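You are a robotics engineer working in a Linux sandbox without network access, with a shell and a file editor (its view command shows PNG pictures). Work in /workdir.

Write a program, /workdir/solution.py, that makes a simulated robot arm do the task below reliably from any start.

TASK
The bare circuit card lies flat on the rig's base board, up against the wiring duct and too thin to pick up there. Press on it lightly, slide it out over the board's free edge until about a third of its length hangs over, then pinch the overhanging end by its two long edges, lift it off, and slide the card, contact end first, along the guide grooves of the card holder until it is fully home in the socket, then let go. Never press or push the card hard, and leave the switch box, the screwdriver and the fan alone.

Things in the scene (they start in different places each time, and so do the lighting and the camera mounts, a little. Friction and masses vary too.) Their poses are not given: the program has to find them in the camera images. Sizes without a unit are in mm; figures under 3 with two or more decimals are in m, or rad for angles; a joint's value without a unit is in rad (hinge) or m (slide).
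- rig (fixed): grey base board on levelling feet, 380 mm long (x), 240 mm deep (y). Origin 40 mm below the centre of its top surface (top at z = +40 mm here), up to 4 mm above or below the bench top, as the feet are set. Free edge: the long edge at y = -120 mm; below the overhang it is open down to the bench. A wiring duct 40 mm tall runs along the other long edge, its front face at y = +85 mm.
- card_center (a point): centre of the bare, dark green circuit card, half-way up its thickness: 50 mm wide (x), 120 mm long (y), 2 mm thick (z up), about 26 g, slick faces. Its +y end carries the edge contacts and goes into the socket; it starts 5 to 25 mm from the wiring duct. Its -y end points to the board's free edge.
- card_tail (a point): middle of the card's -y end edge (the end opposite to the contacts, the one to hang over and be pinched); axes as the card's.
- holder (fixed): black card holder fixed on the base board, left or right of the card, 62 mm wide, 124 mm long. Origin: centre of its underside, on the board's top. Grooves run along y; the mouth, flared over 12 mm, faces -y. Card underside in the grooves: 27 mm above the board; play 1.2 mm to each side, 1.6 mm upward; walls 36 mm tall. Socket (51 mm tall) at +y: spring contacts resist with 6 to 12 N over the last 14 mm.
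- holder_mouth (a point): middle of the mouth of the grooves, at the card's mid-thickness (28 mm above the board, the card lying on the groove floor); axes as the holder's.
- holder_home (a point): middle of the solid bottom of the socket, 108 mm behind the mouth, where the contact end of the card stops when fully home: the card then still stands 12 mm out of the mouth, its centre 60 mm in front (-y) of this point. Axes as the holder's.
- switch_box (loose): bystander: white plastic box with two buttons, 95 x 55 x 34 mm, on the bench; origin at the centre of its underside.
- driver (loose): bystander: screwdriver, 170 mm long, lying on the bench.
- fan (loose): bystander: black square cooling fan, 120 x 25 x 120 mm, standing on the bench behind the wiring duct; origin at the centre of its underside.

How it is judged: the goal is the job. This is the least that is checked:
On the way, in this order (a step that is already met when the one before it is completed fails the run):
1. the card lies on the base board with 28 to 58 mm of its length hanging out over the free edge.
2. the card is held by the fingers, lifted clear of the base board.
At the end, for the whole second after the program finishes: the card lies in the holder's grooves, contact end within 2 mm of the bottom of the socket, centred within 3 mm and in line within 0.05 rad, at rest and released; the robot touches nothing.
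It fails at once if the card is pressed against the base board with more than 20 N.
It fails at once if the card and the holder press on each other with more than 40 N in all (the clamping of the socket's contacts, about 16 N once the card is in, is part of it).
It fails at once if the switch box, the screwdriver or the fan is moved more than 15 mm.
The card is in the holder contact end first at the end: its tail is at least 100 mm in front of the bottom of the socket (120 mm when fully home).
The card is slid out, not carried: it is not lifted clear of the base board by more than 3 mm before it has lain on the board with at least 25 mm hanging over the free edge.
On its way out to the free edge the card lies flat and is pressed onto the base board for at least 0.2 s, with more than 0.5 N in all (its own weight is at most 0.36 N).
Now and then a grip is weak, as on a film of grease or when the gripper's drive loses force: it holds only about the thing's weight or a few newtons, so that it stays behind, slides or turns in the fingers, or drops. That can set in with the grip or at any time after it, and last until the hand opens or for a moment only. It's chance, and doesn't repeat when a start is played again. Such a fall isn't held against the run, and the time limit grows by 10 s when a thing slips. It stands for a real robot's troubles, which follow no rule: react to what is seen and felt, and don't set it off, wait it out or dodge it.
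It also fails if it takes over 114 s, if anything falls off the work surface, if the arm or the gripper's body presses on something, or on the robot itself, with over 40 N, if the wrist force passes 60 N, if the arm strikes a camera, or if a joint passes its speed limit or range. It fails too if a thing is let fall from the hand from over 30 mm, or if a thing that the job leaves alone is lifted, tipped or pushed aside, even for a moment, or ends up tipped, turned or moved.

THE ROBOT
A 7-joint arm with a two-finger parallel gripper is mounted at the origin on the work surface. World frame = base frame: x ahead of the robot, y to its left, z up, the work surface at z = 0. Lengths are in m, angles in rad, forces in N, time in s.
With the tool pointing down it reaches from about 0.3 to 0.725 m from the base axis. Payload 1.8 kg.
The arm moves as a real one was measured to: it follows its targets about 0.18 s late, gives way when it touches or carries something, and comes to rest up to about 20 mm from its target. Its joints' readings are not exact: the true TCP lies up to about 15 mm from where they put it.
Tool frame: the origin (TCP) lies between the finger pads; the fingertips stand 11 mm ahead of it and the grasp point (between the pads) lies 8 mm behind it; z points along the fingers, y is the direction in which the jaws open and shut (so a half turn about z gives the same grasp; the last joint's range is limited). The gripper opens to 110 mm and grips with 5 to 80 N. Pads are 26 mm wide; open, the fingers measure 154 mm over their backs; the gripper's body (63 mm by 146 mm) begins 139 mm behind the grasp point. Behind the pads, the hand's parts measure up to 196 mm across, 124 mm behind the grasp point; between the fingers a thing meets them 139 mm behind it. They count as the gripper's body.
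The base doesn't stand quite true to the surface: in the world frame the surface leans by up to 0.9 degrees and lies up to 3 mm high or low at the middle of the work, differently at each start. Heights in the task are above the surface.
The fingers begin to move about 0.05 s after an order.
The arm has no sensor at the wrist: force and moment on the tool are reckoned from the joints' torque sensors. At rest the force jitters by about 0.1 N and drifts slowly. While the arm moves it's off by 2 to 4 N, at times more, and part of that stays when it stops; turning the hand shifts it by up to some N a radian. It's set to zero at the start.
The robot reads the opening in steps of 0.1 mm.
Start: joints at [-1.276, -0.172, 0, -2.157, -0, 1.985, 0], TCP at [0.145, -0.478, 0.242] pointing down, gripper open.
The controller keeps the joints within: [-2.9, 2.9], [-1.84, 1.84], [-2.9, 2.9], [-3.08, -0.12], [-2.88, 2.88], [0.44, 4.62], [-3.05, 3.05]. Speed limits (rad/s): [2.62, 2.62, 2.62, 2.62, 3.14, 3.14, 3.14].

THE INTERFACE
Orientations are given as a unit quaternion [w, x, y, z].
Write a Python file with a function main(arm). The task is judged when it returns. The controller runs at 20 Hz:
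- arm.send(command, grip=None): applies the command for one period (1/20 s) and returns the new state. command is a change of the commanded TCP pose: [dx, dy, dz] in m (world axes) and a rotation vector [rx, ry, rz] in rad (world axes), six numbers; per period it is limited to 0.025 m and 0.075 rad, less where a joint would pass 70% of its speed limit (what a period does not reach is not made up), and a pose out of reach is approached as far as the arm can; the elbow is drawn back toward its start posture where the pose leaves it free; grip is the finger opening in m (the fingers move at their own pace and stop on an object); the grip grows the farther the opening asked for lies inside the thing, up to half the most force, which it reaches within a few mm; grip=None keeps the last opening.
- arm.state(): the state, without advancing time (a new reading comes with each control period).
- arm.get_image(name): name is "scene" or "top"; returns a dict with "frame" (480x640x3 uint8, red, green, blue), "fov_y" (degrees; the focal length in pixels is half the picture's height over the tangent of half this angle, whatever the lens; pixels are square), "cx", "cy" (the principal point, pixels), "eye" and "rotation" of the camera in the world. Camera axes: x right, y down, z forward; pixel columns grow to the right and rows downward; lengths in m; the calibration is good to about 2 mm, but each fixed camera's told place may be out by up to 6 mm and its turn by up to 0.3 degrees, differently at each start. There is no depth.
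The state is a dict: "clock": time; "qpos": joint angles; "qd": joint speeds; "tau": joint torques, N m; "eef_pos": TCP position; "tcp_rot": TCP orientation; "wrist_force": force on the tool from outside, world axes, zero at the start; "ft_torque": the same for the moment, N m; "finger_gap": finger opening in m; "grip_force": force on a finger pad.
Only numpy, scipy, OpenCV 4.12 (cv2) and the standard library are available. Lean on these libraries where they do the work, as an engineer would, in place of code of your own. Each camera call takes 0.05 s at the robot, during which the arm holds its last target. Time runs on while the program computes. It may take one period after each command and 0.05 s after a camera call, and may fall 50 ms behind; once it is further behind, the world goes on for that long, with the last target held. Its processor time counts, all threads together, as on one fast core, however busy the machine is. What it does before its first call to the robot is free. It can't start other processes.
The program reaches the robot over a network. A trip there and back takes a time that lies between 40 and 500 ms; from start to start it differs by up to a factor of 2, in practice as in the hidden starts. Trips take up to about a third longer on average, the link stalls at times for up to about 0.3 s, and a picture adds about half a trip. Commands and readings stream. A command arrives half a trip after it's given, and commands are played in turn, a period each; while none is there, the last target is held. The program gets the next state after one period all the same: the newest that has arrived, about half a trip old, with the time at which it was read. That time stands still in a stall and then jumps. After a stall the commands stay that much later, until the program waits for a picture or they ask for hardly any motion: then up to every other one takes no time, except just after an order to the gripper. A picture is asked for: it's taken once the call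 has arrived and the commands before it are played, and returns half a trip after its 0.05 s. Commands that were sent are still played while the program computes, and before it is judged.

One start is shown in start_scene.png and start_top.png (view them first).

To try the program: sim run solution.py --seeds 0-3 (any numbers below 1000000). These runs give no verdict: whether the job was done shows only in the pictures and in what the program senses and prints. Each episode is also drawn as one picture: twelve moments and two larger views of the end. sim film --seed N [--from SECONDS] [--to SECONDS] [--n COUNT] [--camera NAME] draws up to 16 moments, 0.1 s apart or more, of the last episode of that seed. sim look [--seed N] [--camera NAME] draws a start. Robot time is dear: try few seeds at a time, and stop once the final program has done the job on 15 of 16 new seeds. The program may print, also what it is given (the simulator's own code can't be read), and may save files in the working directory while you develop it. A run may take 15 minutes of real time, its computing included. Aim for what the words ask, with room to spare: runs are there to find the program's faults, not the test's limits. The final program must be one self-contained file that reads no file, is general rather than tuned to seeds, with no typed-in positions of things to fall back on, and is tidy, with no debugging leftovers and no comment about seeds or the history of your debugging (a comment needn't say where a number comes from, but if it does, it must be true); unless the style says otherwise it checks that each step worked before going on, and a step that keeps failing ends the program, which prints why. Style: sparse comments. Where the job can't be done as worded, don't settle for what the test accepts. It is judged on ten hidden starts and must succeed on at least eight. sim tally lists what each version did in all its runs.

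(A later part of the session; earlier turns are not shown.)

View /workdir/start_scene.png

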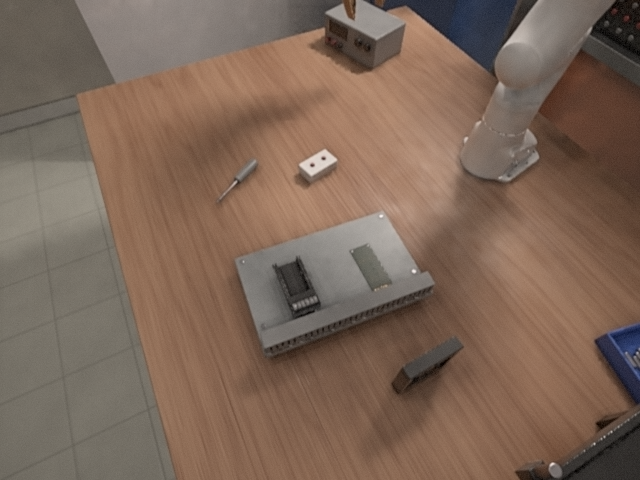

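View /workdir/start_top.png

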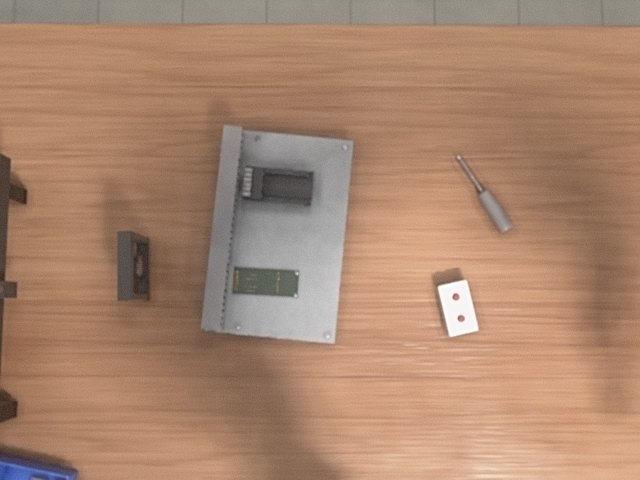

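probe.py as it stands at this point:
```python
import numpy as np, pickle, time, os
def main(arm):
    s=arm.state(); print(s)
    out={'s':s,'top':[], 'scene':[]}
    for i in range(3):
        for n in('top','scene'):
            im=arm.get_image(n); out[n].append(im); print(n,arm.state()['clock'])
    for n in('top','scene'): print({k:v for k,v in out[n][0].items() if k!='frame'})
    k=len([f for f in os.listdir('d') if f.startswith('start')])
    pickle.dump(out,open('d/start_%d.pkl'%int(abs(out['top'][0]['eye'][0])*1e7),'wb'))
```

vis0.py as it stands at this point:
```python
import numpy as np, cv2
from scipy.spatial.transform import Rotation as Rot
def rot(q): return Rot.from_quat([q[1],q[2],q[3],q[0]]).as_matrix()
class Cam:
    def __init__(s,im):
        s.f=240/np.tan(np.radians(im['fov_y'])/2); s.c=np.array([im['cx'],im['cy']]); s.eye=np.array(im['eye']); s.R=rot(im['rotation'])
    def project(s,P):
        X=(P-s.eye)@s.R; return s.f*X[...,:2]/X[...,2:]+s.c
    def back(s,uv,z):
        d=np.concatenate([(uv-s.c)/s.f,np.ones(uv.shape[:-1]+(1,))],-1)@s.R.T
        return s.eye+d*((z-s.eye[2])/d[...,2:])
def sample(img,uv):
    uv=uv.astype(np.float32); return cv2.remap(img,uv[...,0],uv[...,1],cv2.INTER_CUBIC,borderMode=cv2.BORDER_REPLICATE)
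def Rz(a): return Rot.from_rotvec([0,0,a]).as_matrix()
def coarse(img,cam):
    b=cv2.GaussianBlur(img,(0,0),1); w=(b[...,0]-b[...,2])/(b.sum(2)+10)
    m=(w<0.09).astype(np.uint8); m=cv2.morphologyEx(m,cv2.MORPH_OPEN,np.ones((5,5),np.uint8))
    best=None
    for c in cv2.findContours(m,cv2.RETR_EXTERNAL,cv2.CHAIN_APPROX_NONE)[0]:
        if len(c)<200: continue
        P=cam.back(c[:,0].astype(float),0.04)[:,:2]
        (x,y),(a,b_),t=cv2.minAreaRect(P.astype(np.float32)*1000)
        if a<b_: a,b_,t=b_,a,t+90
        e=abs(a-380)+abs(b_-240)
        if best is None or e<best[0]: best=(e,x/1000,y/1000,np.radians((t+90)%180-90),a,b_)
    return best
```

```bash
cd /workdir; cat vis0.py > probe.py; cat >> probe.py <<'E'
import pickle
def main(arm):
    L=[];I=[]
    def snap(tag):
        for n in('top','scene'): I.append((tag,n,arm.get_image(n),arm.state()))
    snap('start')
    r=coarse(I[0][2]['frame'].astype(np.float32),Cam(I[0][2]))
    Rr=Rz(r[3]); o=np.array([r[1],r[2],.04])
    s=arm.state(); C={'p':s['eef_pos'].copy(),'R':rot(s['tcp_rot'])}
    def step(dp,dr=np.zeros(3),g=None,tag=''):
        s=arm.send(np.r_[dp,dr],g); C['p']=C['p']+dp; C['R']=Rot.from_rotvec(dr).as_matrix()@C['R']
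        L.append((tag,C['p'].copy(),C['R'].copy(),s)); return s
    def move(p,R,T,g=None,tag='',wait=16):
        n=int(T*20); dp=p-C['p']; dr=Rot.from_matrix(R@C['R'].T).as_rotvec()
        u=np.diff(.5-.5*np.cos(np.linspace(0,np.pi,n+1)))
        for k in u: step(dp*k,dr*k,g,tag)
        for k in range(wait): step(np.zeros(3),tag=tag)
    D=Rr@np.diag([-1,1,-1.])
    W=lambda x,y,z:o+Rr@np.array([x,y,z])
    move(W(0,-.09,.09),D,3.5,tag='go'); snap('open')
    move(C['p'],D,.5,g=0.0,tag='close',wait=24); snap('closed')
    for ax in range(3):
        e=Rr[:,ax]
        for d in(.02,-.02):
            for k in range(40): step(e*d/40,tag='ramp%d'%ax)
            for k in range(10): step(0*e,tag='ramp%d'%ax)
    for d in(.05,-.05):
        for k in range(30): step(np.zeros(3),np.array([0,0,d/30]),tag='yaw')
    move(W(0,-.09,.04),D,1.2,tag='down'); snap('low')
    f0=arm.state()['wrist_force']
    for k in range(140):
        s=step(np.array([0,0,-.0005]),tag='touch')
        if s['wrist_force'][2]-f0[2]>8: break
    for k in range(15): step(np.zeros(3),tag='touch')
    snap('touch')
    move(C['p']+[0,0,.06],D,1,g=.07,tag='up'); snap('g70')
    move(W(0,-.15,.05),D@Rot.from_rotvec([0,0,0]).as_matrix(),1.5,g=.05,tag='b'); snap('g50')
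    pickle.dump((L,I,o,Rr),open('d/ex1.pkl','wb'))
E
sim run probe.py --seeds 0; cat > v4.py <<'E'
import pickle
from vis0 import *
L,I,o,Rr=pickle.load(open('d/ex1.pkl','rb'))
T=[];S=[]
for tag,n,im,s in I[2:]:
    c=Cam(im); f=im['frame'][...,::-1]; u=c.project(o+Rr@[0,-.06,.06]).astype(int)
    z=cv2.resize(f[u[1]-100:u[1]+100,u[0]-100:u[0]+100],None,fx=3,fy=3,interpolation=cv2.INTER_CUBIC)
    p=(c.project(s['eef_pos']+rot(s['tcp_rot'])@[0,0,.011])-u+100.5)*3
    cv2.circle(z,tuple(p.astype(int)),3,(0,0,255),-1); cv2.putText(z,tag,(5,20),0,.7,(0,255,255),2)
    (T if n=='top' else S).append(z)
cv2.imwrite('z.png',np.vstack([np.hstack(T[:3]),np.hstack(T[3:])]))
cv2.imwrite('z2.png',np.vstack([np.hstack(S[:3]),np.hstack(S[3:])]))
np.set_printoptions(precision=1,suppress=True,linewidth=200)
for i,(tag,p,R,s) in enumerate(L):
    if i%4==0: print(i,tag,'%.2f'%s['clock'],(p-o)@Rr*1e3,(s['eef_pos']-o)@Rr*1e3,Rot.from_matrix(rot(s['tcp_rot'])@R.T).as_rotvec()@Rr*1e3,s['wrist_force']@Rr,'%.1f %.1f'%(s['finger_gap']*1e3,s['grip_force']))
E
python3 v4.py; python3 -c "import matplotlib"
```

View /workdir/z.png

View /workdir/z2.png

```text
seed 0: ran (44.42 s)
  peaks (forces smoothed over 0.04 s; joint_speed as a share of its limit): {'wrist_N': 20.02, 'joint_speed': 0.7}
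seed 0 drawn, picture: /workdir/pics/film_7_0.png
1 run
0 go 0.63 [-354.2 -659.6  200.3] [-354.4 -659.9  200.4] [-0.  0.  1.] [ 0.  -0.1 -0. ] 110.5 0.0
4 go 0.84 [-349.9 -652.8  199. ] [-354.4 -659.9  200.3] [ 0.1 -0.  25.2] [ 0.1 -0.1 -0. ] 110.5 0.0
8 go 1.04 [-340.1 -637.   195.9] [-354.4 -659.8  200.2] [ 0.4 -0.  80.7] [ 0.1 -0.1  0.3] 110.5 0.0
12 go 1.25 [-325.  -612.8  191.2] [-352.4 -656.   197.3] [  6.    3.2 150.5] [-0.  -1.1  0.6] 110.5 0.0
16 go 1.45 [-305.2 -580.9  185. ] [-342.1 -641.8  191.6] [ 16.1  11.5 209.4] [-0.  -0.3 -0.2] 110.5 0.0
20 go 1.65 [-281.3 -542.5  177.6] [-324.9 -617.4  187. ] [ 18.7  16.2 261.4] [ 1.6  0.6 -1.1] 110.5 0.0
24 go 1.84 [-254.  -498.6  169.1] [-304.1 -585.9  182.2] [ 19.1  16.2 309.7] [ 0.7 -0.3 -1.1] 110.5 0.0
28 go 2.05 [-224.3 -450.8  159.8] [-277.8 -544.2  174.9] [ 19.2  16.5 338.4] [ 1.7  0.4 -1.8] 110.5 0.0
32 go 2.25 [-193.1 -400.5  150.1] [-249.5 -498.5  166.4] [ 18.9  17.4 362. ] [ 0.1 -0.7 -0.7] 110.5 0.0
36 go 2.45 [-161.3 -349.4  140.2] [-219.8 -448.9  157.2] [ 16.8  18.9 374.5] [ 1.6 -0.9 -1. ] 110.5 0.0
40 go 2.64 [-130.  -299.1  130.5] [-191.1 -399.8  148. ] [ 12.4  20.7 382.6] [ 4.3 -1.9 -0.9] 110.5 0.0
44 go 2.84 [-100.3 -251.3  121.2] [-164.  -349.4  141.1] [ -2.9  20.9 370.7] [ 3.  -3.3 -0.8] 110.5 0.0
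48 go 3.05 [ -73.  -207.5  112.7] [-139.2 -299.1  130.2] [-22.   19.7 339.8] [ 5.2 -2.4 -1.9] 110.5 0.0
52 go 3.24 [ -49.1 -169.   105.3] [-113.4 -251.5  120.8] [-16.4  11.9 309.6] [ 4.  -4.3 -0.1] 110.5 0.0
56 go 3.45 [ -29.3 -137.1   99.1] [ -86.3 -208.   112.8] [-18.6  11.1 261.1] [ 1.9 -4.8 -0.2] 110.5 0.0
60 go 3.65 [ -14.3 -112.9   94.4] [ -62.9 -171.6  105.3] [-18.8  12.1 213.3] [ 3.3 -4.8 -2.5] 110.5 0.0
64 go 3.85 [ -4.4 -97.1  91.4] [ -49.  -146.9  100.7] [  9.1  12.3 212.9] [ 3.3 -5.4 -1.1] 110.5 0.0
68 go 4.04 [ -0.2 -90.3  90.1] [ -44.8 -146.9   97.3] [ 15.   16.1 220.6] [ 2.4 -5.3 -0.8] 110.5 0.0
72 go 4.24 [ -0. -90.  90.] [ -43.  -146.9   94.4] [  9.9  20.2 211.1] [ 3.1 -5.3 -0.6] 110.5 0.0
76 go 4.45 [ -0. -90.  90.] [ -41.3 -141.8   92.5] [ 11.   22.2 201.5] [ 2.9 -5.3 -2.3] 110.5 0.0
80 go 4.65 [ -0. -90.  90.] [ -39.6 -142.4   92.7] [  8.4  21.  198.1] [ 2.6 -5.6 -1.9] 110.5 0.0
84 go 4.85 [ -0. -90.  90.] [ -39.  -144.5   93.1] [  8.2  20.2 194.1] [ 2.7 -5.6 -1.8] 110.5 0.0
88 close 5.74 [ -0. -90.  90.] [ -39.  -144.3   93.1] [  8.2  20.1 194.6] [ 2.6 -5.7 -1.6] 110.5 0.0
92 close 5.94 [ -0. -90.  90.] [ -39.  -144.3   93.1] [  8.1  20.1 194.6] [ 2.6 -5.7 -1.7] 84.6 0.0
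96 close 6.14 [ -0. -90.  90.] [ -39.  -144.3   93.1] [  8.1  20.1 194.5] [ 2.5 -5.7 -1.6] 8.4 0.0
100 close 6.33 [ -0. -90.  90.] [ -39.  -144.3   93.1] [  8.1  20.1 194.5] [ 2.6 -5.7 -1.7] 0.4 0.0
104 close 6.55 [ -0. -90.  90.] [ -39.  -144.3   93.1] [  8.1  20.1 194.6] [ 2.6 -5.7 -1.6] 0.4 0.0
108 close 6.74 [ -0. -90.  90.] [ -39.  -144.3   93.1] [  8.1  20.1 194.6] [ 2.5 -5.6 -1.6] 0.4 0.0
112 close 6.95 [ -0. -90.  90.] [ -39.  -144.3   93.1] [  8.1  20.1 194.6] [ 2.5 -5.6 -1.6] 0.4 0.0
116 close 7.15 [ -0. -90.  90.] [ -39.  -144.3   93.1] [  8.1  20.1 194.5] [ 2.5 -5.7 -1.7] 0.4 0.0
120 ramp0 8.04 [  0.5 -90.   90. ] [ -39.  -144.3   93.1] [  8.1  20.1 194.5] [ 2.6 -5.6 -1.6] 0.4 0.0
124 ramp0 8.24 [  2.5 -90.   90. ] [ -39.  -144.3   93.1] [  8.1  20.1 194.5] [ 2.6 -5.6 -1.5] 0.4 0.0
128 ramp0 8.44 [  4.5 -90.   90. ] [ -38.6 -144.1   93.3] [  8.8  19.4 193.8] [ 2.3 -5.7 -1.5] 0.4 0.0
132 ramp0 8.63 [  6.5 -90.   90. ] [ -36.8 -143.9   93.7] [  9.3  18.  191.7] [ 2.5 -5.9 -1.7] 0.4 0.0
136 ramp0 8.83 [  8.5 -90.   90. ] [ -34.6 -143.6   93.5] [  8.9  16.9 189.5] [ 2.5 -5.6 -1.4] 0.4 0.0
140 ramp0 9.03 [ 10.5 -90.   90. ] [ -32.3 -143.5   93.3] [  8.3  15.9 187.3] [ 2.1 -6.2 -1.3] 0.4 0.0
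144 ramp0 9.24 [ 12.5 -90.   90. ] [ -29.8 -143.2   93.3] [  7.8  14.6 184.9] [ 1.9 -6.2 -0.9] 0.4 0.0
148 ramp0 9.43 [ 14.5 -90.   90. ] [ -27.6 -143.    93.2] [  7.3  13.4 182.9] [ 2.1 -6.2 -1. ] 0.4 0.0
152 ramp0 9.64 [ 16.5 -90.   90. ] [ -25.3 -142.8   93.2] [  6.9  12.  180.6] [ 2.4 -6.7 -1. ] 0.4 0.0
156 ramp0 9.82 [ 18.5 -90.   90. ] [ -23.3 -142.7   93.1] [  6.4  11.  178.9] [ 2.6 -7.1 -0.9] 0.4 0.0
160 ramp0 10.03 [ 20. -90.  90.] [ -21.  -142.4   93. ] [  6.    9.7 176.7] [ 2.1 -7.3 -0.6] 0.4 0.0
164 ramp0 10.24 [ 20. -90.  90.] [ -18.6 -142.2   93. ] [  5.5   8.2 174.6] [ 2.7 -7.  -0.2] 0.4 0.0
168 ramp0 10.43 [ 20. -90.  90.] [ -16.7 -142.1   92.8] [  4.8   7.2 173.1] [ 2.9 -7.  -0.1] 0.4 0.0
172 ramp0 10.64 [ 18.5 -90.   90. ] [ -16.1 -142.1   92.6] [  4.1   7.3 173. ] [ 2.8 -6.8 -0.2] 0.4 0.0
176 ramp0 10.84 [ 16.5 -90.   90. ] [ -16.1 -142.2   92.6] [  4.1   7.2 172.9] [ 2.8 -6.7 -0. ] 0.4 0.0
180 ramp0 11.04 [ 14.5 -90.   90. ] [ -16.1 -142.4   92.6] [  4.    7.2 172.5] [ 2.8 -6.7 -0.2] 0.4 0.0
184 ramp0 11.23 [ 12.5 -90.   90. ] [ -16.  -142.8   92.7] [  3.9   7.1 171.8] [ 2.7 -6.7 -0.5] 0.4 0.0
188 ramp0 11.44 [ 10.5 -90.   90. ] [ -15.9 -143.    92.8] [  3.6   6.9 171.6] [ 2.5 -6.8 -0.6] 0.4 0.0
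192 ramp0 11.64 [  8.5 -90.   90. ] [ -15.9 -142.6   92.9] [  3.1   6.6 172.4] [ 2.4 -6.7 -0.4] 0.4 0.0
196 ramp0 11.84 [  6.5 -90.   90. ] [ -16.1 -142.5   93. ] [  2.5   6.9 172.9] [ 2.8 -6.8 -0.6] 0.4 0.0
200 ramp0 12.03 [  4.5 -90.   90. ] [ -17.  -142.5   92.3] [  1.8   8.4 173.2] [ 3.3 -7.  -0.9] 0.4 0.0
204 ramp0 12.24 [  2.5 -90.   90. ] [ -18.7 -142.7   91.1] [  0.8  11.4 173.6] [ 3.5 -6.4 -0.8] 0.4 0.0
208 ramp0 12.43 [  0.5 -90.   90. ] [ -20.1 -142.8   90.2] [ -0.3  13.7 174. ] [ 3.1 -6.1 -0.7] 0.4 0.0
212 ramp0 12.63 [ -0. -90.  90.] [ -21.9 -142.7   89.7] [ -0.5  15.5 174.4] [ 3.5 -5.8 -0.6] 0.4 0.0
216 ramp0 12.82 [ -0. -90.  90.] [ -24.  -142.5   89.9] [  0.6  16.3 174.8] [ 4.1 -5.4 -0.8] 0.4 0.0
220 ramp1 13.03 [ -0.  -89.5  90. ] [ -25.4 -142.3   90.2] [  2.1  16.7 175. ] [ 4.3 -5.9 -0.6] 0.4 0.0
224 ramp1 13.23 [ -0.  -87.5  90. ] [ -25.6 -142.4   90.1] [  2.2  16.9 174.7] [ 4.4 -5.9 -0.6] 0.4 0.0
228 ramp1 13.43 [ -0.  -85.5  90. ] [ -25.6 -142.3   90.2] [  1.7  16.8 175.1] [ 4.  -5.9 -0.6] 0.4 0.0
232 ramp1 13.63 [ -0.  -83.5  90. ] [ -25.7 -140.9   90.7] [ -0.   15.9 178.4] [ 4.  -6.4 -0.8] 0.4 0.0
236 ramp1 13.84 [ -0.  -81.5  90. ] [ -26.  -139.2   91.3] [ -2.3  14.9 182.4] [ 4.1 -6.3 -0.8] 0.4 0.0
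240 ramp1 14.03 [ -0.  -79.5  90. ] [ -26.3 -138.    91.8] [ -4.6  14.  185.4] [ 3.5 -5.7 -0.7] 0.4 0.0
244 ramp1 14.24 [ -0.  -77.5  90. ] [ -26.6 -136.8   92.4] [ -7.   13.  188.6] [ 3.3 -5.9 -0.4] 0.4 0.0
248 ramp1 14.44 [ -0.  -75.5  90. ] [ -26.9 -135.2   93. ] [ -8.1  12.1 190.9] [ 3.4 -6.2 -0.6] 0.4 0.0
252 ramp1 14.63 [ -0.  -73.5  90. ] [ -27.3 -133.1   93.5] [ -6.9  11.2 191.6] [ 3.3 -6.6 -0.9] 0.4 0.0
256 ramp1 14.84 [ -0.  -71.5  90. ] [ -27.8 -130.8   94.1] [ -5.1  10.2 192.1] [ 3.4 -6.3 -1. ] 0.4 0.0
260 ramp1 15.03 [ -0. -70.  90.] [ -28.2 -128.5   94.6] [ -3.4   9.3 192.5] [ 3.4 -6.4 -1. ] 0.4 0.0
264 ramp1 15.23 [ -0. -70.  90.] [ -28.6 -126.2   95.1] [ -1.3   8.4 192.9] [ 3.2 -6.7 -0.5] 0.4 0.0
268 ramp1 15.43 [ -0. -70.  90.] [ -28.9 -124.3   95.5] [  0.1   7.7 193.8] [ 3.1 -6.9 -0.9] 0.4 0.0
272 ramp1 15.64 [ -0.  -71.5  90. ] [ -28.9 -124.3   95.5] [  0.2   7.6 193.4] [ 3.3 -6.9 -1. ] 0.4 0.0
276 ramp1 15.82 [ -0.  -73.5  90. ] [ -28.9 -124.7   95.5] [  0.1   7.7 192.9] [ 3.3 -6.6 -1. ] 0.4 0.0
280 ramp1 16.03 [ -0.  -75.5  90. ] [ -28.9 -125.5   95.4] [  0.    7.9 191.3] [ 3.4 -6.1 -0.8] 0.4 0.0
284 ramp1 16.23 [ -0.  -77.5  90. ] [ -28.9 -127.2   95.3] [ -0.2   8.3 188.2] [ 3.2 -5.7 -0.7] 0.4 0.0
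288 ramp1 16.40 [ -0.  -79.5  90. ] [ -28.9 -128.6   95.2] [ -0.3   8.5 185.8] [ 2.6 -5.9 -0.7] 0.4 0.0
292 ramp1 16.62 [ -0.  -81.5  90. ] [ -28.9 -130.4   95. ] [ -0.5   8.9 182.7] [ 3.  -5.3 -0.9] 0.4 0.0
296 ramp1 16.83 [ -0.  -83.5  90. ] [ -28.9 -132.    94.9] [ -0.7   9.2 179.8] [ 3.  -5.1 -1.3] 0.4 0.0
300 ramp1 17.03 [ -0.  -85.5  90. ] [ -29.  -133.5   94.8] [ -0.9   9.5 177. ] [ 3.3 -5.6 -0.8] 0.4 0.0
304 ramp1 17.24 [ -0.  -87.5  90. ] [ -29.  -135.1   94.6] [ -1.    9.9 174.1] [ 3.1 -5.5 -0.9] 0.4 0.0
308 ramp1 17.43 [ -0.  -89.5  90. ] [ -29.  -136.7   94.5] [ -1.2  10.2 171.3] [ 3.3 -6.1 -1.2] 0.4 0.0
312 ramp1 17.62 [ -0. -90.  90.] [ -29.  -138.2   94.4] [ -1.4  10.4 168.6] [ 2.8 -6.6 -2.1] 0.4 0.0
316 ramp1 17.82 [ -0. -90.  90.] [ -29.  -139.8   94.3] [ -1.6  10.7 165.8] [ 2.4 -6.1 -1.8] 0.4 0.0
320 ramp2 18.02 [ -0.  -90.   90.5] [ -29.  -140.5   94.3] [ -1.6  10.8 164.3] [ 2.8 -6.  -1.7] 0.4 0.0
324 ramp2 18.24 [ -0.  -90.   92.5] [ -29.  -140.5   94.3] [ -1.7  10.9 164.4] [ 2.7 -6.  -1.9] 0.4 0.0
328 ramp2 18.44 [ -0.  -90.   94.5] [ -29.  -140.6   94.3] [ -1.6  10.9 164.2] [ 2.8 -6.1 -1.7] 0.4 0.0
332 ramp2 18.62 [ -0.  -90.   96.5] [ -28.9 -141.2   94.3] [ -1.7  10.8 163.2] [ 2.7 -6.  -1.8] 0.4 0.0
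336 ramp2 18.82 [ -0.  -90.   98.5] [ -28.8 -141.9   94.4] [ -1.8  10.7 161.8] [ 2.6 -5.9 -1.9] 0.4 0.0
340 ramp2 19.03 [ -0.  -90.  100.5] [ -28.7 -142.7   94.5] [ -1.8  10.5 160.4] [ 3.1 -6.3 -2. ] 0.4 0.0
344 ramp2 19.23 [ -0.  -90.  102.5] [ -28.6 -142.5   95.4] [ -0.3   9.5 160.2] [ 3.1 -5.9 -1.9] 0.4 0.0
348 ramp2 19.43 [ -0.  -90.  104.5] [ -29.1 -141.7   96.9] [  3.1   9.3 160.5] [ 3.  -6.3 -2.5] 0.4 0.0
352 ramp2 19.64 [ -0.  -90.  106.5] [ -29.5 -140.9   98.7] [  6.6   9.3 160.7] [ 3.5 -5.6 -1.9] 0.4 0.0
356 ramp2 19.83 [ -0.  -90.  108.5] [ -29.6 -140.4  100.6] [  8.9   9.3 160.8] [ 3.5 -5.8 -1.7] 0.4 0.0
360 ramp2 20.04 [ -0. -90. 110.] [ -29.5 -140.2  102.6] [  9.8   9.3 162. ] [ 3.3 -5.4 -1.4] 0.4 0.0
364 ramp2 20.23 [ -0. -90. 110.] [ -29.5 -140.2  104.6] [  9.7   9.3 163.4] [ 3.3 -5.4 -1.6] 0.4 0.0
368 ramp2 20.43 [ -0. -90. 110.] [ -29.4 -140.2  106.1] [ 10.2   9.1 164.4] [ 3.7 -5.8 -1.5] 0.4 0.0
372 ramp2 20.64 [ -0.  -90.  108.5] [ -29.4 -140.3  106.3] [ 10.3   9.1 164.3] [ 3.9 -5.7 -1.7] 0.4 0.0
376 ramp2 20.84 [ -0.  -90.  106.5] [ -29.4 -140.3  106.3] [ 10.3   9.1 164.3] [ 3.9 -5.7 -1.7] 0.4 0.0
380 ramp2 21.03 [ -0.  -90.  104.5] [ -29.4 -140.2  106.3] [ 10.3   9.1 164.3] [ 3.9 -5.6 -1.7] 0.4 0.0
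384 ramp2 21.23 [ -0.  -90.  102.5] [ -29.4 -140.3  106.3] [ 10.2   9.1 164.3] [ 3.9 -5.6 -1.6] 0.4 0.0
388 ramp2 21.44 [ -0.  -90.  100.5] [ -29.4 -140.3  106.3] [ 10.3   9.1 164.3] [ 3.9 -5.6 -1.6] 0.4 0.0
392 ramp2 21.63 [ -0.  -90.   98.5] [ -29.4 -140.3  106.3] [ 10.3   9.1 164.2] [ 3.9 -5.6 -1.7] 0.4 0.0
396 ramp2 21.84 [ -0.  -90.   96.5] [ -29.8 -140.3  106. ] [ 10.2   9.9 164.2] [ 4.  -5.3 -1.4] 0.4 0.0
400 ramp2 22.04 [ -0.  -90.   94.5] [ -31.2 -140.6  104.7] [ 10.2  12.7 164. ] [ 3.8 -5.3 -0.9] 0.4 0.0
404 ramp2 22.23 [ -0.  -90.   92.5] [ -32.6 -140.8  103.5] [  9.9  15.5 163.9] [ 3.7 -5.2 -0.9] 0.4 0.0
408 ramp2 22.43 [ -0.  -90.   90.5] [ -33.7 -141.3  102. ] [  8.3  18.6 163.7] [ 3.9 -4.7 -0.8] 0.4 0.0
412 ramp2 22.63 [ -0. -90.  90.] [ -34.7 -142.   100.3] [  5.2  21.9 163.6] [ 3.9 -5.1 -1. ] 0.4 0.0
416 ramp2 22.84 [ -0. -90.  90.] [ -35.6 -142.7   98.5] [  2.3  25.2 163. ] [ 4.1 -4.7 -1. ] 0.4 0.0
420 yaw 23.04 [ -0. -90.  90.] [ -35.9 -142.9   97.8] [  1.1  26.5 161. ] [ 4.2 -5.  -0.7] 0.4 0.0
424 yaw 23.23 [ -0. -90.  90.] [ -35.9 -142.9   97.8] [  1.   26.5 154.3] [ 4.1 -5.  -0.7] 0.4 0.0
428 yaw 23.44 [ -0. -90.  90.] [ -35.9 -142.9   97.8] [  0.9  26.5 148.6] [ 4.  -4.9 -0.8] 0.4 0.0
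432 yaw 23.64 [ -0. -90.  90.] [ -35.9 -142.9   97.8] [  0.8  26.5 147.2] [ 4.1 -5.3 -0.8] 0.4 0.0
436 yaw 23.83 [ -0. -90.  90.] [ -35.9 -142.9   97.8] [  0.8  26.5 146.7] [ 4.2 -5.3 -0.9] 0.4 0.0
440 yaw 24.04 [ -0. -90.  90.] [ -35.9 -142.9   97.8] [  0.9  26.5 146.9] [ 4.2 -5.2 -1.3] 0.4 0.0
444 yaw 24.06 [ -0. -90.  90.] [ -35.9 -142.9   97.8] [  0.7  26.5 140.8] [ 4.2 -5.3 -1.4] 0.4 0.0
448 yaw 24.44 [ -0. -90.  90.] [ -35.9 -142.9   97.8] [  0.8  26.5 144.3] [ 4.5 -5.6 -1. ] 0.4 0.0
452 yaw 24.64 [ -0. -90.  90.] [ -35.9 -142.9   97.8] [  0.9  26.5 150.9] [ 4.3 -5.4 -0.9] 0.4 0.0
456 yaw 24.84 [ -0. -90.  90.] [ -35.9 -142.9   97.8] [  1.1  26.5 163.6] [ 4.2 -5.2 -0.9] 0.4 0.0
460 yaw 25.04 [ -0. -90.  90.] [ -35.9 -142.9   97.8] [  1.2  26.5 175.8] [ 4.1 -5.4 -1. ] 0.4 0.0
464 yaw 25.23 [ -0. -90.  90.] [ -35.9 -142.9   97.8] [  1.4  26.5 182.5] [ 4.1 -5.5 -1. ] 0.4 0.0
468 yaw 25.43 [ -0. -90.  90.] [ -35.9 -142.6   97.8] [  2.3  26.4 188.5] [ 4.2 -5.4 -0.9] 0.4 0.0
472 yaw 25.64 [ -0. -90.  90.] [ -35.9 -142.3   97.8] [  3.5  26.4 194.4] [ 4.1 -5.5 -0.9] 0.4 0.0
476 yaw 25.83 [ -0. -90.  90.] [ -36.  -142.3   97.7] [  4.5  26.5 199.8] [ 4.1 -5.6 -0.6] 0.4 0.0
480 down 26.03 [ -0.  -90.   89.8] [ -35.9 -142.7   97.6] [  5.3  26.6 202.6] [ 4.1 -5.5 -0.2] 0.4 0.0
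484 down 26.23 [ -0.  -90.   84.8] [ -35.9 -143.3   97.6] [  6.2  26.6 200.2] [ 4.  -5.7 -0.4] 0.4 0.0
488 down 26.44 [ -0.  -90.   74.6] [ -35.8 -143.8   97.5] [  7.1  26.7 197.6] [ 3.8 -6.  -0.5] 0.4 0.0
492 down 26.64 [ -0.  -90.   61.7] [ -35.7 -143.8   97.2] [  8.2  26.7 195.2] [ 3.6 -6.2 -0.7] 0.4 0.0
496 down 26.83 [ -0.  -90.   49.8] [ -35.6 -142.8   93.4] [ 10.7  25.4 187.5] [ 3.9 -7.  -0.3] 0.4 0.0
500 down 26.92 [ -0.  -90.   41.9] [ -35.7 -142.4   90. ] [ 11.2  25.1 181.7] [ 3.4 -7.  -0.6] 0.4 0.0
504 down 27.23 [ -0. -90.  40.] [ -36.3 -141.9   70.9] [  8.6  25.3 161.6] [ 4.1 -5.2 -1.3] 0.4 0.0
508 down 27.43 [ -0. -90.  40.] [ -36.7 -140.8   58.6] [  5.6  26.  161.4] [ 4.7 -5.2 -0.8] 0.4 0.0
512 down 27.62 [ -0. -90.  40.] [ -36.7 -141.1   50.3] [  1.5  27.4 161.7] [ 3.5 -4.9 -0.9] 0.4 0.0
516 down 27.84 [ -0. -90.  40.] [ -36.6 -142.2   47.5] [ -1.8  28.5 161.6] [ 3.1 -5.2 -1. ] 0.4 0.0
520 touch 28.97 [ -0.  -90.   39.5] [ -36.4 -142.6   47.5] [ -1.8  28.2 161.2] [ 3.1 -5.2 -0.7] 0.4 0.0
524 touch 29.17 [ -0.  -90.   37.5] [ -36.4 -142.6   47.5] [ -1.8  28.2 161.2] [ 3.  -5.2 -0.8] 0.4 0.0
528 touch 29.36 [ -0.  -90.   35.5] [ -36.3 -142.1   47.4] [ -0.2  27.8 161.3] [ 3.1 -5.3 -0.7] 0.4 0.0
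532 touch 29.56 [ -0.  -90.   33.5] [ -36.2 -141.6   46.6] [  2.1  27.1 161.4] [ 2.8 -5.3 -1. ] 0.4 0.0
536 touch 29.77 [ -0.  -90.   31.5] [ -36.3 -141.6   44.5] [  2.4  27.1 161.4] [ 3.2 -5.1 -1.3] 0.4 0.0
540 touch 29.97 [ -0.  -90.   29.5] [ -36.3 -141.6   42.3] [  1.8  27.4 161.5] [ 2.8 -4.7 -0.9] 0.4 0.0
544 touch 30.15 [ -0.  -90.   27.5] [ -36.2 -141.6   40.4] [  1.5  27.5 161.5] [ 3.2 -4.9 -0.6] 0.4 0.0
548 touch 30.36 [ -0.  -90.   25.5] [ -36.2 -141.7   38.4] [  1.4  27.5 161.5] [ 3.6 -4.9 -0.9] 0.4 0.0
552 touch 30.55 [ -0.  -90.   23.5] [ -36.2 -141.9   37.2] [  0.5  27.9 161.6] [ 3.9 -5.1 -0.7] 0.4 0.0
556 touch 30.77 [ -0.  -90.   21.5] [ -36.1 -141.6   36. ] [  1.4  27.4 161.6] [ 3.6 -4.9 -0.2] 0.4 0.0
560 touch 30.96 [ -0.  -90.   19.5] [ -36.1 -141.7   34.1] [  1.4  27.5 161.5] [ 3.5 -5.2  0.1] 0.4 0.0
564 touch 31.17 [ -0.  -90.   17.5] [ -36.1 -141.7   31.8] [  1.   27.6 161.6] [ 4.  -5.2  0.1] 0.4 0.0
568 touch 31.36 [ -0.  -90.   15.5] [ -36.  -141.8   29.9] [  0.8  27.7 161.6] [ 4.3 -5.3 -0.2] 0.4 0.0
572 touch 31.57 [ -0.  -90.   13.5] [ -36.  -141.8   27.8] [  0.6  27.7 161.6] [ 4.  -5.3 -0.1] 0.4 0.0
576 touch 31.77 [ -0.  -90.   11.5] [ -36.  -141.8   25.8] [  0.5  27.7 161.7] [ 3.9 -5.2 -0.1] 0.4 0.0
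580 touch 31.97 [ -0.  -90.    9.5] [ -35.9 -141.9   23.7] [  0.4  27.8 161.7] [ 4.3 -5.5  0. ] 0.4 0.0
584 touch 32.17 [ -0.  -90.    7.5] [ -35.9 -141.9   21.7] [  0.3  27.8 161.7] [ 4.2 -5.5  0.4] 0.4 0.0
588 touch 32.36 [ -0.  -90.    5.5] [ -35.9 -141.9   19.8] [  0.2  27.8 161.8] [ 4.  -5.2  0.4] 0.4 0.0
592 touch 32.56 [ -0.  -90.    3.5] [ -35.8 -141.9   17.7] [  0.1  27.9 161.8] [ 4.  -5.5 -0.1] 0.4 0.0
596 touch 32.76 [ -0.  -90.    1.5] [ -35.8 -141.9   15.7] [ -0.   27.9 161.8] [ 3.8 -5.8  0.8] 0.4 0.0
600 touch 32.96 [ -0.  -90.   -0.5] [ -35.7 -141.9   13.7] [ -0.1  27.9 161.9] [ 3.1 -6.   0.7] 0.4 0.0
604 touch 33.17 [ -0.  -90.   -2.5] [ -35.7 -142.    11.6] [ -0.2  28.  161.9] [ 3.2 -5.5  1. ] 0.4 0.0
608 touch 33.35 [ -0.  -90.   -4.5] [ -35.7 -142.     9.7] [ -0.3  28.  161.9] [ 3.6 -5.5  0.9] 0.4 0.0
612 touch 33.57 [ -0.  -90.   -6.5] [ -35.6 -142.     7.5] [ -0.4  28.  161.9] [ 3.3 -5.3  0.6] 0.4 0.0
616 touch 33.76 [ -0.  -90.   -8.5] [ -35.6 -142.     5.6] [ -0.4  28.1 162. ] [ 3.2 -5.1  0.3] 0.4 0.0
620 touch 33.96 [ -0.  -90.  -10.5] [ -35.6 -142.     3.5] [ -0.5  28.1 162. ] [ 3.2 -5.7  0.8] 0.4 0.0
624 touch 34.15 [ -0.  -90.  -12.5] [ -35.6 -142.     1.6] [ -0.5  28.1 162.1] [ 3.4 -5.5  0.7] 0.4 0.0
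628 touch 34.35 [ -0.  -90.  -14.5] [ -35.5 -142.    -0.4] [ -0.6  28.1 162.1] [ 3.8 -5.7  0.5] 0.4 0.0
632 touch 34.56 [ -0.  -90.  -16.5] [ -35.5 -142.    -2.5] [ -0.7  28.1 162.2] [ 3.5 -5.9  1. ] 0.4 0.0
636 touch 34.77 [ -0.  -90.  -18.5] [ -35.4 -142.    -4.7] [ -0.7  28.1 162.1] [ 3.6 -5.6  1.2] 0.4 0.0
640 touch 34.95 [ -0.  -90.  -20.5] [ -35.2 -142.4   -6.3] [ -0.8  27.8 161.9] [ 3.9 -6.1  1.5] 0.4 0.3
644 touch 35.16 [ -0.  -90.  -22.5] [ -34.8 -143.    -7.8] [ -0.3  27.3 161.3] [ 3.9 -6.3  0.9] 0.4 0.4
648 touch 35.35 [ -0.  -90.  -24.5] [ -34.6 -143.5   -9.5] [ -0.3  26.8 161. ] [ 3.4 -6.7  2.3] 0.4 1.0
652 touch 35.55 [ -0.  -90.  -26.5] [ -34.3 -144.1  -10.7] [  0.6  26.2 160.3] [ 3.3 -7.3  1.9] 0.4 0.8
656 touch 35.75 [ -0.  -90.  -28.5] [ -33.9 -144.6  -12.4] [  0.7  25.5 159.9] [ 3.1 -7.8  2.6] 0.4 1.2
660 touch 35.97 [ -0. -90. -30.] [ -33.6 -145.1  -13.8] [  1.4  24.9 159.4] [ 2.6 -8.3  3.6] 0.4 1.4
664 touch 36.16 [ -0. -90. -30.] [ -33.2 -145.6  -15.2] [  1.9  24.1 158.9] [ 2.9 -8.4  4.3] 0.4 1.7
668 touch 36.36 [ -0. -90. -30.] [ -32.9 -146.1  -16.8] [  2.2  23.4 158.4] [ 2.7 -8.5  4.2] 0.4 1.9
672 touch 36.56 [ -0. -90. -30.] [ -32.6 -146.5  -17.9] [  2.9  23.1 157.4] [ 2.7 -8.7  4.4] 0.4 2.0
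676 up 37.63 [ -0.  -90.  -28.5] [ -32.4 -146.9  -19.2] [  6.7  22.8 154.5] [ 2.6 -9.4  5.3] 0.4 2.4
680 up 37.83 [ -0.  -90.  -17.6] [ -31.5 -151.3  -19.3] [ -0.9  21.7 157.2] [  1.5 -20.4   9.8] 11.9 9.6
684 up 38.02 [ -0. -90.  -0.] [ -28.4 -179.2  -18.3] [-20.   20.3 145. ] [  3.2 -16.7   2.4] 66.9 5.3
688 up 38.23 [ -0.  -90.   17.6] [ -27.7 -180.6  -17.3] [-27.3  19.1 155.6] [  5.6 -18.8  -3.3] 69.8 5.5
692 up 38.42 [ -0.  -90.   28.5] [ -26.9 -178.4  -11.7] [-34.   16.4 173.2] [  4.6 -16.9  -3.2] 69.9 4.6
696 up 38.62 [ -0. -90.  30.] [ -27.1 -168.2    6.9] [-23.   14.8 180. ] [  3.1 -13.1  -2.1] 69.9 3.3
700 up 38.83 [ -0. -90.  30.] [ -28.4 -148.1   26.2] [  4.6   8.2 186.5] [ 3.5 -5.3 -0.9] 70.0 0.0
704 up 39.02 [ -0. -90.  30.] [ -29.  -140.7   30.8] [ 12.3   5.6 189.6] [ 4.4 -5.  -2.1] 70.0 0.0
708 up 39.22 [ -0. -90.  30.] [ -29.3 -140.7   30.7] [ 12.4   6.3 189.6] [ 4.1 -4.8 -1.6] 70.0 0.0
712 b 40.13 [ -0.  -90.7  30.2] [ -29.3 -140.7   30.7] [ 12.3   6.4 189.6] [ 4.1 -4.4 -1.6] 70.0 0.0
716 b 40.33 [ -0.  -95.7  31.9] [ -29.3 -140.7   30.7] [ 12.3   6.4 189.6] [ 4.1 -4.6 -1.6] 61.0 0.0
720 b 40.52 [  -0. -105.   35.] [ -29.3 -140.9   30.7] [ 12.3   6.4 189.3] [ 4.1 -4.2 -1.4] 50.2 0.0
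724 b 40.73 [  -0.  -116.9   39. ] [ -29.1 -144.4   31. ] [ 11.5   7.  183.1] [ 3.6 -3.5 -0.9] 50.0 0.0
728 b 40.92 [  -0.  -129.3   43.1] [ -28.8 -153.4   31.9] [  9.4   8.4 169.5] [ 2.  -3.6 -0.6] 50.0 0.0
732 b 41.12 [  -0.  -140.1   46.7] [ -28.6 -165.8   35.5] [  6.5   9.3 156.5] [ 2.8 -4.1 -0.7] 50.0 0.0
736 b 41.33 [  -0.  -147.4   49.1] [ -28.5 -178.2   40.3] [  7.2   9.1 152.4] [ 4.3 -4.9 -1.1] 50.0 0.0
740 b 41.53 [  -0. -150.   50.] [ -28.7 -189.3   44.3] [  8.4   8.8 151.4] [ 3.4 -3.9 -1.7] 50.0 0.0
744 b 41.73 [  -0. -150.   50.] [ -29.  -195.7   46.5] [  9.1   8.7 151.2] [ 2.9 -3.8 -1.7] 50.0 0.0
748 b 41.92 [  -0. -150.   50.] [ -29.1 -198.    47.4] [  9.3   8.7 151. ] [ 3.4 -4.  -1.5] 50.0 0.0
752 b 42.13 [  -0. -150.   50.] [ -29.1 -198.1   47.4] [  8.9   8.9 151.4] [ 3.5 -4.  -1.7] 50.0 0.0
756 b 42.33 [  -0. -150.   50.] [ -29.1 -198.5   47.4] [  8.4   9.  151.3] [ 3.5 -4.2 -1.7] 50.0 0.0
Traceback (most recent call last):
  File "<string>", line 1, in <module>
    import matplotlib
ModuleNotFoundError: No module named 'matplotlib'
```

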